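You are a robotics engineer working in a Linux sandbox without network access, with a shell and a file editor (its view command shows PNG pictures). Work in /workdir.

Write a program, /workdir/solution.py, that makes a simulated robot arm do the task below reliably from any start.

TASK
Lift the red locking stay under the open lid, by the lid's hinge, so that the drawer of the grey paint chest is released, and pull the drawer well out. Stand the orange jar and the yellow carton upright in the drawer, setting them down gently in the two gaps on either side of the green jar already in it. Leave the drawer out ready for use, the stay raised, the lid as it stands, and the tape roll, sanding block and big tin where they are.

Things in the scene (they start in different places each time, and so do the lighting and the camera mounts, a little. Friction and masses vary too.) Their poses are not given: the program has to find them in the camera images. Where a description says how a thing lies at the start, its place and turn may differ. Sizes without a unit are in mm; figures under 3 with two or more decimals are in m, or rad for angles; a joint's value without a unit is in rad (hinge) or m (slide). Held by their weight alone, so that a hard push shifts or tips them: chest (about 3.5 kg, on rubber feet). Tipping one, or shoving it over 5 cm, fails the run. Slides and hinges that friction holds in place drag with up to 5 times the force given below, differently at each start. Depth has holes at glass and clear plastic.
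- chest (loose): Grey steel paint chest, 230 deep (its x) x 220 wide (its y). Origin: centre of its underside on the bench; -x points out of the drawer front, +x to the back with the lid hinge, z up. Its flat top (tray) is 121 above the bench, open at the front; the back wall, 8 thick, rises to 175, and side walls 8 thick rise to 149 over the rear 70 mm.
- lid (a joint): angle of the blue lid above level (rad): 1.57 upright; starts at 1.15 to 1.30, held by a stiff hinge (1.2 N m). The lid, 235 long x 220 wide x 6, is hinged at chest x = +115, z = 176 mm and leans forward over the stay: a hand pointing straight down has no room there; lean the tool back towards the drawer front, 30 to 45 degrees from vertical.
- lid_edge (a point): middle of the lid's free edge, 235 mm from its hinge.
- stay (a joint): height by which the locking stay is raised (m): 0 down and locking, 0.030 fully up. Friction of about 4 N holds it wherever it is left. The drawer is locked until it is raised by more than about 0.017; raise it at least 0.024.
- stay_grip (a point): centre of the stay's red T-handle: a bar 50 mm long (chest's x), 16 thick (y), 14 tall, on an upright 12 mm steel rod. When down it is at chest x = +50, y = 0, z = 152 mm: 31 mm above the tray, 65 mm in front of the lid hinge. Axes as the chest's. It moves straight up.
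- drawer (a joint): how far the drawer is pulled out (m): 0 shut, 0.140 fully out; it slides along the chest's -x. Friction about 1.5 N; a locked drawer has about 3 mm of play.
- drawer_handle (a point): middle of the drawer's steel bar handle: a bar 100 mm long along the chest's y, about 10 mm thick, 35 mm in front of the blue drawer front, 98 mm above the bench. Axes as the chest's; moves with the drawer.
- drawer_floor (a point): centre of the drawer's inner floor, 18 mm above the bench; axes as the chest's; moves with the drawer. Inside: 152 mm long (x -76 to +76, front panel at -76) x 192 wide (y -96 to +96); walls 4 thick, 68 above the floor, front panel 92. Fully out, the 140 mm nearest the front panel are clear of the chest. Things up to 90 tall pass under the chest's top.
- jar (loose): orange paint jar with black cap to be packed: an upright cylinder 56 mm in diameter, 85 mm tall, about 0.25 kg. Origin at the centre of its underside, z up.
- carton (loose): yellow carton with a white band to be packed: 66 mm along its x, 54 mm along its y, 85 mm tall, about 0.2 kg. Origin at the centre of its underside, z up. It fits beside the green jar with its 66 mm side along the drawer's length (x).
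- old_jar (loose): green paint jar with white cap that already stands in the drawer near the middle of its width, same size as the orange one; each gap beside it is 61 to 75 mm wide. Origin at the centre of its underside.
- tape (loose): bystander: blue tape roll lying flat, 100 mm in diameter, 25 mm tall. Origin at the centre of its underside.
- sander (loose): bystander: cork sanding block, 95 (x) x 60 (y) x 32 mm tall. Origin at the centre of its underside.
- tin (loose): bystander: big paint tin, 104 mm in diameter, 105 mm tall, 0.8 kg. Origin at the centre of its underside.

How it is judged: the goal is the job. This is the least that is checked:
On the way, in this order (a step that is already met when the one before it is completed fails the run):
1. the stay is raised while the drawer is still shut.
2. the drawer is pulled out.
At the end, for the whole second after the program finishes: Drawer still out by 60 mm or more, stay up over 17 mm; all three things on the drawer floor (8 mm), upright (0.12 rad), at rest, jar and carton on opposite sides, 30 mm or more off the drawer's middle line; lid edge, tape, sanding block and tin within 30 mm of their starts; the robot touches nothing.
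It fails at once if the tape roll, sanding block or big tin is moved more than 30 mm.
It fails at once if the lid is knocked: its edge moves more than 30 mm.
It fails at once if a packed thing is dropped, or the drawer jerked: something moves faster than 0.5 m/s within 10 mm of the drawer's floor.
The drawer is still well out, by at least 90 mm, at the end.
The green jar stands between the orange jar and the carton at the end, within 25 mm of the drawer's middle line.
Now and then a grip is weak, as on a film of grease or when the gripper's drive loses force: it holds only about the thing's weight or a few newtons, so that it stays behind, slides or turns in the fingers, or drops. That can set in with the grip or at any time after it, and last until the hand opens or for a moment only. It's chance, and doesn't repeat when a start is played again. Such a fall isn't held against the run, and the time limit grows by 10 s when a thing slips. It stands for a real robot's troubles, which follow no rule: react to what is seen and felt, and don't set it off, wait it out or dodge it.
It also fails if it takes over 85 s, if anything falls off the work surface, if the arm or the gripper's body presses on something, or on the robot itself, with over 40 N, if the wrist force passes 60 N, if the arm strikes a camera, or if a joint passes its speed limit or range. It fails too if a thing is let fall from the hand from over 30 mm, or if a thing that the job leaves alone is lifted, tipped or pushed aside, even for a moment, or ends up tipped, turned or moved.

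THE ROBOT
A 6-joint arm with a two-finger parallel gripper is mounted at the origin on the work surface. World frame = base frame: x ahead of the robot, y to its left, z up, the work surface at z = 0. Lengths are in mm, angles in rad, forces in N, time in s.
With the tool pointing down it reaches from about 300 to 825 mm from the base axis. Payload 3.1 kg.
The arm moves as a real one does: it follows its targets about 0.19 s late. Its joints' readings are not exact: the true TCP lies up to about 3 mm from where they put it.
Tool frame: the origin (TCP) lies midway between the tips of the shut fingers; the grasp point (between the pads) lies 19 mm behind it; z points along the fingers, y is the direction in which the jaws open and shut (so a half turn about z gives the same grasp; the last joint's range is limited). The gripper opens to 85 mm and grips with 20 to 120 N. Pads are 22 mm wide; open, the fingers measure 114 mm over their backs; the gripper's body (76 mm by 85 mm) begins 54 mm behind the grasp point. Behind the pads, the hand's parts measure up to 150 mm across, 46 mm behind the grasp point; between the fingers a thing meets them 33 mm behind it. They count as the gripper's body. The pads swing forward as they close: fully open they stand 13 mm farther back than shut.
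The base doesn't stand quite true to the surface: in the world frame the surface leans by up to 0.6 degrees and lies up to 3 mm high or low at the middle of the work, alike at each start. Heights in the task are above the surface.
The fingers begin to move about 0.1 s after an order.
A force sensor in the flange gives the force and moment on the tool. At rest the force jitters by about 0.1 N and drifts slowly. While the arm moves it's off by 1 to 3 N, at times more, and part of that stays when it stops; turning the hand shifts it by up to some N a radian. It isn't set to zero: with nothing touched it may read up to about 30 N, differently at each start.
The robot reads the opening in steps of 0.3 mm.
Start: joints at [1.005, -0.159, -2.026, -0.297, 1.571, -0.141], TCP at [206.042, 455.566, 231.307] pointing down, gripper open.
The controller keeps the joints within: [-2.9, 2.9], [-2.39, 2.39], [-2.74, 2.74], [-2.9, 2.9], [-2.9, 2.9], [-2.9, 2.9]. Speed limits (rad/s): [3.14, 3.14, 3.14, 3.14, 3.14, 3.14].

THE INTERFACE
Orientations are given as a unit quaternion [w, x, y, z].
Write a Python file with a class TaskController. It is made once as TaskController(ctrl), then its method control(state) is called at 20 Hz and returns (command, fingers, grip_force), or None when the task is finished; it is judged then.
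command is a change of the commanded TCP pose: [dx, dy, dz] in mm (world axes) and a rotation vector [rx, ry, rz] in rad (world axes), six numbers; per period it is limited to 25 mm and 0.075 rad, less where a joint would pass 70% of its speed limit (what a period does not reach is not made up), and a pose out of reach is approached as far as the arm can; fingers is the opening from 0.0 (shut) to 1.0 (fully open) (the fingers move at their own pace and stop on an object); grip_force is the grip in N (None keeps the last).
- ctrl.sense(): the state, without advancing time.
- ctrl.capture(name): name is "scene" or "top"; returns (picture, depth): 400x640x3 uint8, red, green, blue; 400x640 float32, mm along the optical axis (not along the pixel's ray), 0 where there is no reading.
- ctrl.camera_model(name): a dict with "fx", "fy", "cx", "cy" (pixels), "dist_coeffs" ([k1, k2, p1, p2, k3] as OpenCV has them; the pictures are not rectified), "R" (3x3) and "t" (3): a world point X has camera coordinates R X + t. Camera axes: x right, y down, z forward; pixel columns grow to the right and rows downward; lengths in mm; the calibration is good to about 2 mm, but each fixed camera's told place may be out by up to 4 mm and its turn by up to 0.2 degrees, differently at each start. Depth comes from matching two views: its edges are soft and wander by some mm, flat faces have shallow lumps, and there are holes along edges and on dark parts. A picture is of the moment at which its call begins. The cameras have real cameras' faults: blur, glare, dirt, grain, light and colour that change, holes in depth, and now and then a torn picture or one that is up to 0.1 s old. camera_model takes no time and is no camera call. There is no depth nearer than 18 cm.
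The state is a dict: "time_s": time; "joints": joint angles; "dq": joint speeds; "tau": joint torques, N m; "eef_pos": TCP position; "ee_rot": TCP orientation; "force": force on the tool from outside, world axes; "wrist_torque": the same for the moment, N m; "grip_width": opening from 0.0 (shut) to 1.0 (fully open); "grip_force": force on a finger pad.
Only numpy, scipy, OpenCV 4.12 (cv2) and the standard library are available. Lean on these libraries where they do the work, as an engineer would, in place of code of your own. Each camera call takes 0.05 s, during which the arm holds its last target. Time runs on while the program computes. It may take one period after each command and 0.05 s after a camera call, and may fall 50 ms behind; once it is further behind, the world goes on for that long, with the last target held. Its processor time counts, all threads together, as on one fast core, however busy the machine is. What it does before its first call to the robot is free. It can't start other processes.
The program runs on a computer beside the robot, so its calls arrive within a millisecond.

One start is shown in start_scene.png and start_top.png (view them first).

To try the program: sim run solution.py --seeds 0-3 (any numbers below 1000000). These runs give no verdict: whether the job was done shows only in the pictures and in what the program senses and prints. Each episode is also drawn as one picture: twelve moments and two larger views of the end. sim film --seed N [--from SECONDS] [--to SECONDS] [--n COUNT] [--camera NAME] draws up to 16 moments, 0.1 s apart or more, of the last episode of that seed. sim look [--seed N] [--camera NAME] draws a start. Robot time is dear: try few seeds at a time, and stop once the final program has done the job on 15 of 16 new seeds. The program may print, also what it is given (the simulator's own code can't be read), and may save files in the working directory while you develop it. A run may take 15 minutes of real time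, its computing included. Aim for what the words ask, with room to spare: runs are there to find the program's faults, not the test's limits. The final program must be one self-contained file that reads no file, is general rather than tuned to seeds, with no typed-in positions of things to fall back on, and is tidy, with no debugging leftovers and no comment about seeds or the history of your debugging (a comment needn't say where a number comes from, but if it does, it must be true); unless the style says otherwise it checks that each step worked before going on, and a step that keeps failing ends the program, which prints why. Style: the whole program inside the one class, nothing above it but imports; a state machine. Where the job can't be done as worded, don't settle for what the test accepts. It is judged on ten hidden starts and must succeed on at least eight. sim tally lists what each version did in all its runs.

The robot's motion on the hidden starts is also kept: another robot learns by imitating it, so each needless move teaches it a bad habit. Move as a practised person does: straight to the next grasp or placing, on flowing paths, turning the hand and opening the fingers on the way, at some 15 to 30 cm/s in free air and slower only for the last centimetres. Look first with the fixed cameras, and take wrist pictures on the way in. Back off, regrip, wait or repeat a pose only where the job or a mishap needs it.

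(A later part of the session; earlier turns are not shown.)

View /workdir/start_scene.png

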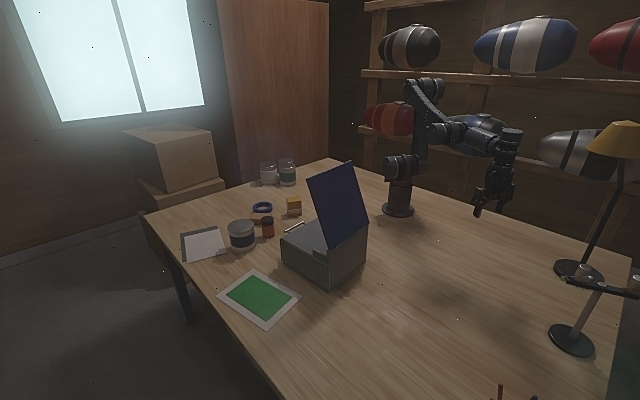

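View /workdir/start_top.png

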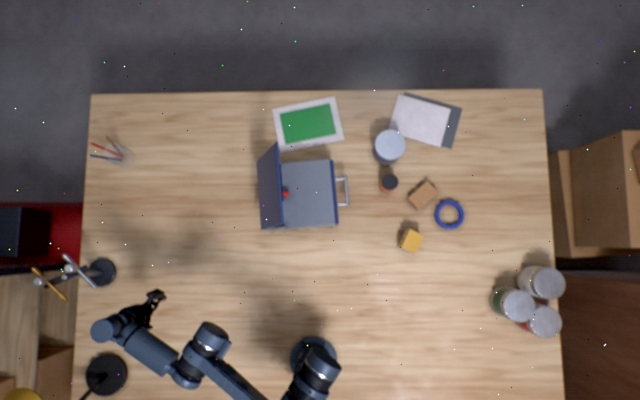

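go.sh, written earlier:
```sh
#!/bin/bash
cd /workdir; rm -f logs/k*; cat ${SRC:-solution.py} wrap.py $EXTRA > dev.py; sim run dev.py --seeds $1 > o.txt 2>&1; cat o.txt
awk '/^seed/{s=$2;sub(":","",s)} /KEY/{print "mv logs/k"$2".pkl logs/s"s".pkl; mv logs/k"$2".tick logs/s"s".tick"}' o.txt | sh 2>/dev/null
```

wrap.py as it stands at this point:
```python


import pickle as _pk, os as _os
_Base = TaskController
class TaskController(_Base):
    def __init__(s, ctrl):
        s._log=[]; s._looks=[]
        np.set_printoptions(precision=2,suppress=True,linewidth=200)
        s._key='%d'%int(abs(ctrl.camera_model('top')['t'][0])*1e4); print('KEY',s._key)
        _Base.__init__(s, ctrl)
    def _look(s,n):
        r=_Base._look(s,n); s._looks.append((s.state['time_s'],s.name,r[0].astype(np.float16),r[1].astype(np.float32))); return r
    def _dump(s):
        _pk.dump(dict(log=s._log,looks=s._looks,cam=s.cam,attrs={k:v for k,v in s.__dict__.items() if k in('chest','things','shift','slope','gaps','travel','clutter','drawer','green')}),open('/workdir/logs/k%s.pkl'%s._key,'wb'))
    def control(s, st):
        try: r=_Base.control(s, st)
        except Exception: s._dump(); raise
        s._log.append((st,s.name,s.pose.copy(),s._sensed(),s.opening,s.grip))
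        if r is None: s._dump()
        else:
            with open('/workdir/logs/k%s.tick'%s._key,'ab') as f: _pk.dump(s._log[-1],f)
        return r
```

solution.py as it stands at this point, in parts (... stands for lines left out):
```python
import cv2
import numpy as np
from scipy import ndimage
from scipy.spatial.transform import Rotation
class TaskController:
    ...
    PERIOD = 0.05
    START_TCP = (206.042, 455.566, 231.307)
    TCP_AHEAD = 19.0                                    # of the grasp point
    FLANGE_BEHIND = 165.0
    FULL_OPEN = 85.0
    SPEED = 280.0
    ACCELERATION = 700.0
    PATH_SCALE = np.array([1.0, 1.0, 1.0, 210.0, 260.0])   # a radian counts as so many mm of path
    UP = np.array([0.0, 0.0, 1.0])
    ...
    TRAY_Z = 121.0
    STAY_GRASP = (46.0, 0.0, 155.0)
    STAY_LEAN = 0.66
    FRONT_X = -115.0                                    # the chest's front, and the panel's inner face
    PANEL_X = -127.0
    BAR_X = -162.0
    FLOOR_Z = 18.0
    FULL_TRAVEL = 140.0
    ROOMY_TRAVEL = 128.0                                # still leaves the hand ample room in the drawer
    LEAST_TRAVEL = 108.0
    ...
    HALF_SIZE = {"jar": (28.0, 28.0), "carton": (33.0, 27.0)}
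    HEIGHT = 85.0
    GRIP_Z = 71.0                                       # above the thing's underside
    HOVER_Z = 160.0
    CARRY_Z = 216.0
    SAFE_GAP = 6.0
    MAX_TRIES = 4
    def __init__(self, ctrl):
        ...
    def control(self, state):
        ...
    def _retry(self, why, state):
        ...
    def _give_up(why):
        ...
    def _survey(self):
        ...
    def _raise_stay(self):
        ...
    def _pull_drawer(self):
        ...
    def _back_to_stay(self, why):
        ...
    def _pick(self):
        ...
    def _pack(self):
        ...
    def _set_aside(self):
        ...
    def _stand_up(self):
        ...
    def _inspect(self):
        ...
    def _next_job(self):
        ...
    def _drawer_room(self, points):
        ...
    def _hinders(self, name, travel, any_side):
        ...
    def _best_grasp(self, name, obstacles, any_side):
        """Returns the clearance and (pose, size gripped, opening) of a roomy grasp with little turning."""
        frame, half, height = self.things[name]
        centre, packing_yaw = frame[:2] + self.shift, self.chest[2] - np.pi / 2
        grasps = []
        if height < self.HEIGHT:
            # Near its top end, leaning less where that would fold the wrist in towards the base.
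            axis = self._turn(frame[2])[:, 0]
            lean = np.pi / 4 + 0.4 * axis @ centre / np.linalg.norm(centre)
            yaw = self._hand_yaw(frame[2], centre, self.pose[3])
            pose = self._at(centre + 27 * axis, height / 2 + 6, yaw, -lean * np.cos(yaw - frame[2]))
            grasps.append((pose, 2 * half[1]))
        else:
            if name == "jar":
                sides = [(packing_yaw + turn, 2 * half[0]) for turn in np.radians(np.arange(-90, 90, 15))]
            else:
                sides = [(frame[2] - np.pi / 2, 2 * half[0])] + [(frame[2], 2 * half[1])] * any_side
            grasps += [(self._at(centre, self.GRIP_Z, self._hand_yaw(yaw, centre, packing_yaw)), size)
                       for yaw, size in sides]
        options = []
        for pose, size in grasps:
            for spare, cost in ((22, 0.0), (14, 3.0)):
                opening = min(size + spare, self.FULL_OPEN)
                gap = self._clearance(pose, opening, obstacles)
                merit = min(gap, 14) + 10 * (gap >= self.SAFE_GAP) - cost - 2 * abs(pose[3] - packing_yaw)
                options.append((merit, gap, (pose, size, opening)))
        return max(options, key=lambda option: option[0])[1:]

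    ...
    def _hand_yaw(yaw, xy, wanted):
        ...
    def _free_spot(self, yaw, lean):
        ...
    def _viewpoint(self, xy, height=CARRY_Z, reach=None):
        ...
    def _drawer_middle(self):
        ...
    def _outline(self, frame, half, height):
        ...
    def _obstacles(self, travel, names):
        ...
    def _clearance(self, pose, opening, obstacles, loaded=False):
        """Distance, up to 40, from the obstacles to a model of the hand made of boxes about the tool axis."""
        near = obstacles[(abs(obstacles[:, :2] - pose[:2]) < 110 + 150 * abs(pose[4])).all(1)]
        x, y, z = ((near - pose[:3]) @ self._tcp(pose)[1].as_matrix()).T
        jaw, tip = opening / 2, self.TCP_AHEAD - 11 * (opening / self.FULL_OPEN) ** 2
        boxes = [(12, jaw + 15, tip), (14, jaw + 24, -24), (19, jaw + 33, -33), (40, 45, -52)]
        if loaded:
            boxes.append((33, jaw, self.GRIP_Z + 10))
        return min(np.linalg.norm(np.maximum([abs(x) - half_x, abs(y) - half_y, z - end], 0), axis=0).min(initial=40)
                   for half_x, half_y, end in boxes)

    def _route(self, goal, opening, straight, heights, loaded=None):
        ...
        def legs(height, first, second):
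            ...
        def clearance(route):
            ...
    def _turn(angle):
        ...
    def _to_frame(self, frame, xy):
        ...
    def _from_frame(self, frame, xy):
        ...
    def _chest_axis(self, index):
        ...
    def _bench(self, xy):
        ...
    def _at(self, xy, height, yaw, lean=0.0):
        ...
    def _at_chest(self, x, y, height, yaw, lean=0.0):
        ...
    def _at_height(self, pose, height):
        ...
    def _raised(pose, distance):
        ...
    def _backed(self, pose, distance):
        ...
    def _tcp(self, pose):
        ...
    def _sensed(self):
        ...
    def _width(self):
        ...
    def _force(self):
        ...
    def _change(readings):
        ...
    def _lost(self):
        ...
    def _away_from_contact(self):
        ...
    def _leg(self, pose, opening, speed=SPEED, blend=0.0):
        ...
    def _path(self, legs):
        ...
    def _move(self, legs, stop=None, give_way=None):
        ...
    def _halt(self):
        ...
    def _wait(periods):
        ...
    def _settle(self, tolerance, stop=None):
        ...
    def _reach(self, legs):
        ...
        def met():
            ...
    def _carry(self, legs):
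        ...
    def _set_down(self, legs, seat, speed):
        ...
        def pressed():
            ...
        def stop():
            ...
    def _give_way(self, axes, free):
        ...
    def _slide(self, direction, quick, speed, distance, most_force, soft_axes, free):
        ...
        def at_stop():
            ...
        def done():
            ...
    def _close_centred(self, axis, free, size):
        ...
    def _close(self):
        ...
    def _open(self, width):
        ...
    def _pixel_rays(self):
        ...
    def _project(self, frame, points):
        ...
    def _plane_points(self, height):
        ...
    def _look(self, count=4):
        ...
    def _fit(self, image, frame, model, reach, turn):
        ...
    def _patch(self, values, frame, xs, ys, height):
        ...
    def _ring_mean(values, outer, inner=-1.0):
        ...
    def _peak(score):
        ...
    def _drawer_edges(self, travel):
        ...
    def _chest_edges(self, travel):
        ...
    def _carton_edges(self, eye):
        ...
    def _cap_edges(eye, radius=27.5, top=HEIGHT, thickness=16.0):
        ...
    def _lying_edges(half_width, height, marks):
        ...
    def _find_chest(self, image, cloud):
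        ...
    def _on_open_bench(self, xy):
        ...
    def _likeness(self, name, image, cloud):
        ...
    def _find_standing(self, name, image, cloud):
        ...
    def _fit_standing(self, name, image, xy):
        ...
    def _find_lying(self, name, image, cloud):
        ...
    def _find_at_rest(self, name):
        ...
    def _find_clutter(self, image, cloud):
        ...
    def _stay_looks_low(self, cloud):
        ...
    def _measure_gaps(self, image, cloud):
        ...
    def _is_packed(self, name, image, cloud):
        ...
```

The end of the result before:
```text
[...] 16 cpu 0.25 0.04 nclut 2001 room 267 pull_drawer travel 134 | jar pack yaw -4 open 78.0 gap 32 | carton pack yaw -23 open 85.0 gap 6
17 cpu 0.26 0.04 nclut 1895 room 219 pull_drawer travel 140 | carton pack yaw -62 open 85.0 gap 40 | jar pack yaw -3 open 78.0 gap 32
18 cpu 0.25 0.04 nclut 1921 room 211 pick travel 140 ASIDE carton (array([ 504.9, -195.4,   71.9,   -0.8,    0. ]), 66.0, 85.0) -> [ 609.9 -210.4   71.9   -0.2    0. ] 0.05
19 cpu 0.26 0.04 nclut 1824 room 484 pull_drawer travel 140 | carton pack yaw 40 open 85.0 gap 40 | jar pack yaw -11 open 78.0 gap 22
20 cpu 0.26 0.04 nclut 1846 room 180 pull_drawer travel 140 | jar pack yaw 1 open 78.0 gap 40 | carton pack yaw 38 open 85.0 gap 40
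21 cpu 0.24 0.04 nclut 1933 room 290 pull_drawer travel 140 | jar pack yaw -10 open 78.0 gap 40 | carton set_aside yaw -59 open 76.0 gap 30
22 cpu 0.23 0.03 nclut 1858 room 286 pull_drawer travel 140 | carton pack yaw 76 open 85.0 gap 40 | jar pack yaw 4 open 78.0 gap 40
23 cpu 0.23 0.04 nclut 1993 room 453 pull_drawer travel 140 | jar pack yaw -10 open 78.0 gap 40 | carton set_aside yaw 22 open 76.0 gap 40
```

```bash
cd /workdir; python3 - <<'E'
s=open('solution.py').read()
s=s.replace('''        jaw, tip = opening / 2, self.TCP_AHEAD - 11 * (opening / self.FULL_OPEN) ** 2
        boxes = [(12, jaw + 15, tip), (14, jaw + 24, -24), (19, jaw + 33, -33), (40, 45, -52)]
''','''        jaw, swing = opening / 2, 13 * (opening / self.FULL_OPEN) ** 2
        boxes = [(12, jaw + 15, 21 - swing), (14, jaw + 21, -12 - swing), (16, jaw + 27, -19 - swing),
                 (19, jaw + 33, -26 - swing), (40, 45, -52)]    # half x, half y, how far ahead it reaches
''')
s=s.replace('''                merit = min(gap, 14) + 10 * (gap >= self.SAFE_GAP) - cost - 2 * abs(pose[3] - packing_yaw)
''','''                cost += 2 * abs(pose[3] - packing_yaw) + 6 * (size < 2 * half[0])
                merit = min(gap, 14) + 20 * (gap >= self.SAFE_GAP) - cost
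''')
open('solution.py','w').write(s)
w=open('wrap.py').read()
w=w.replace('''        s._log.append(''','''        if not s._log or s._log[-1][1]!=s.name: print('%.1f'%st['time_s'],s.name,s.thing if s.name in('pick',) else '', ('shift',s.shift.round(1).tolist(),'travel %.1f'%s.travel,{k:np.round(v,1).tolist() for k,v in (s.gaps or {}).items()}) if s.name=='pack' else '')
        s._log.append(''')
w=w.replace('''    def _dump(s):''','''    def _slide(s,*a):
        r=yield from _Base._slide(s,*a); print('  slide %.1f'%r[0],r[1]); return r
    def _set_down(s,legs,seat,v):
        r=yield from _Base._set_down(s,legs,seat,v); print('  set_down',r,(s._sensed()-seat)[:3],s._change(s.forces)); return r
    def _dump(s):''')
open('wrap.py','w').write(w)
E
python3 off.py 2 10 16 21 23; ./go.sh 0,10,21,16
```

```text
2 cpu 0.23 0.03 nclut 1970 room 196 pick travel 140 ASIDE carton (array([ 598. , -209.3,   71.9,    1. ,    0. ]), 66.0, 85.0) -> [ 403.  -359.3   72.3   -0.2    0. ] 0.07
10 cpu 0.22 0.03 nclut 1858 room 189 pick travel 140 ASIDE carton (array([ 606.1, -171.8,   70.7,   -1.6,    0. ]), 66.0, 85.0) -> [ 561.1 -321.8   71.    -0.2    0. ] 0.05
16 cpu 0.21 0.03 nclut 2001 room 267 pull_drawer travel 140 | jar pack yaw -4 open 78.0 gap 32 | carton pack yaw -23 open 85.0 gap 6
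21 cpu 0.21 0.04 nclut 1933 room 290 pull_drawer travel 140 | jar pack yaw -10 open 78.0 gap 40 | carton set_aside yaw -59 open 76.0 gap 30
23 cpu 0.21 0.04 nclut 1993 room 453 pull_drawer travel 140 | carton pack yaw -68 open 80.0 gap 7 | jar pack yaw -10 open 78.0 gap 40
seed 0: stopped at 0.00 s: the program stopped with an error, or used up its computing time (0.0 s)
  peaks (forces smoothed over 0.04 s; joint_speed as a share of its limit): {'wrist_N': 0.0, 'joint_speed': 0.0}
  printed:
    Traceback (most recent call last):
      File "/workdir/dev.py", line 1049, in control
        try: r=_Base.control(s, st)
               ~~~~~~~~~~~~~^^^^^^^
      File "/workdir/dev.py", line 90, in control
        next(self.steps)
        ~~~~^^^^^^^^^^^^
      File "/workdir/dev.py", line 117, in _survey
        image, cloud = self._look()
                       ~~~~~~~~~~^^
    TypeError: TaskController._look() missing 1 required positional argument: 'n'
    
    During handling of the above exception, another exception occurred:
    
    Traceback (most recent call last):
      File "/workdir/dev.py", line 1050, in control
        except Exception: s._dump(); raise
                          ~~~~~~~^^
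      File "/workdir/dev.py", line 1047, in _dump
        _pk.dump(dict(log=s._log,looks=s._looks,cam=s.cam,attrs={k:v for k,v in s.__dict__.items() if k in('chest','things','shift','slope','gaps','travel','clutter','drawer','green')}),open('/workdir/logs/k%s.pkl'%s._key,'wb'))
                                                    ^^^^^
    AttributeError: 'TaskController' object has no attribute 'cam'
    KEY 466839
seed 10: stopped at 0.00 s: the program stopped with an error, or used up its computing time (0.0 s)
  peaks (forces smoothed over 0.04 s; joint_speed as a share of its limit): {'wrist_N': 0.0, 'joint_speed': 0.0}
  printed:
    Traceback (most recent call last):
      File "/workdir/dev.py", line 1049, in control
        try: r=_Base.control(s, st)
               ~~~~~~~~~~~~~^^^^^^^
      File "/workdir/dev.py", line 90, in control
        next(self.steps)
        ~~~~^^^^^^^^^^^^
      File "/workdir/dev.py", line 117, in _survey
        image, cloud = self._look()
                       ~~~~~~~~~~^^
    TypeError: TaskController._look() missing 1 required positional argument: 'n'
    
    During handling of the above exception, another exception occurred:
    
    Traceback (most recent call last):
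      File "/workdir/dev.py", line 1050, in control
        except Exception: s._dump(); raise
                          ~~~~~~~^^
      File "/workdir/dev.py", line 1047, in _dump
        _pk.dump(dict(log=s._log,looks=s._looks,cam=s.cam,attrs={k:v for k,v in s.__dict__.items() if k in('chest','things','shift','slope','gaps','travel','clutter','drawer','green')}),open('/workdir/logs/k%s.pkl'%s._key,'wb'))
                                                    ^^^^^
    AttributeError: 'TaskController' object has no attribute 'cam'
    KEY 93738
seed 21: stopped at 0.00 s: the program stopped with an error, or used up its computing time (0.0 s)
  peaks (forces smoothed over 0.04 s; joint_speed as a share of its limit): {'wrist_N': 0.0, 'joint_speed': 0.0}
  printed:
    Traceback (most recent call last):
      File "/workdir/dev.py", line 1049, in control
        try: r=_Base.control(s, st)
               ~~~~~~~~~~~~~^^^^^^^
      File "/workdir/dev.py", line 90, in control
        next(self.steps)
        ~~~~^^^^^^^^^^^^
      File "/workdir/dev.py", line 117, in _survey
        image, cloud = self._look()
                       ~~~~~~~~~~^^
    TypeError: TaskController._look() missing 1 required positional argument: 'n'
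    
    During handling of the above exception, another exception occurred:
    
    Traceback (most recent call last):
      File "/workdir/dev.py", line 1050, in control
        except Exception: s._dump(); raise
                          ~~~~~~~^^
      File "/workdir/dev.py", line 1047, in _dump
        _pk.dump(dict(log=s._log,looks=s._looks,cam=s.cam,attrs={k:v for k,v in s.__dict__.items() if k in('chest','things','shift','slope','gaps','travel','clutter','drawer','green')}),open('/workdir/logs/k%s.pkl'%s._key,'wb'))
                                                    ^^^^^
    AttributeError: 'TaskController' object has no attribute 'cam'
    KEY 655116
seed 16: stopped at 0.05 s: the program stopped with an error, or used up its computing time (0.05 s, 0.05 s of it while the program computed)
  peaks (forces smoothed over 0.04 s; joint_speed as a share of its limit): {'wrist_N': 0.06, 'joint_speed': 0.0}
  printed:
    Traceback (most recent call last):
      File "/workdir/dev.py", line 1049, in control
        try: r=_Base.control(s, st)
               ~~~~~~~~~~~~~^^^^^^^
      File "/workdir/dev.py", line 90, in control
        next(self.steps)
        ~~~~^^^^^^^^^^^^
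      File "/workdir/dev.py", line 117, in _survey
        image, cloud = self._look()
                       ~~~~~~~~~~^^
    TypeError: TaskController._look() missing 1 required positional argument: 'n'
    
    During handling of the above exception, another exception occurred:
    
    Traceback (most recent call last):
      File "/workdir/dev.py", line 1050, in control
        except Exception: s._dump(); raise
                          ~~~~~~~^^
      File "/workdir/dev.py", line 1047, in _dump
        _pk.dump(dict(log=s._log,looks=s._looks,cam=s.cam,attrs={k:v for k,v in s.__dict__.items() if k in('chest','things','shift','slope','gaps','travel','clutter','drawer','green')}),open('/workdir/logs/k%s.pkl'%s._key,'wb'))
                                                    ^^^^^
    AttributeError: 'TaskController' object has no attribute 'cam'
    KEY 172352
4 run
```

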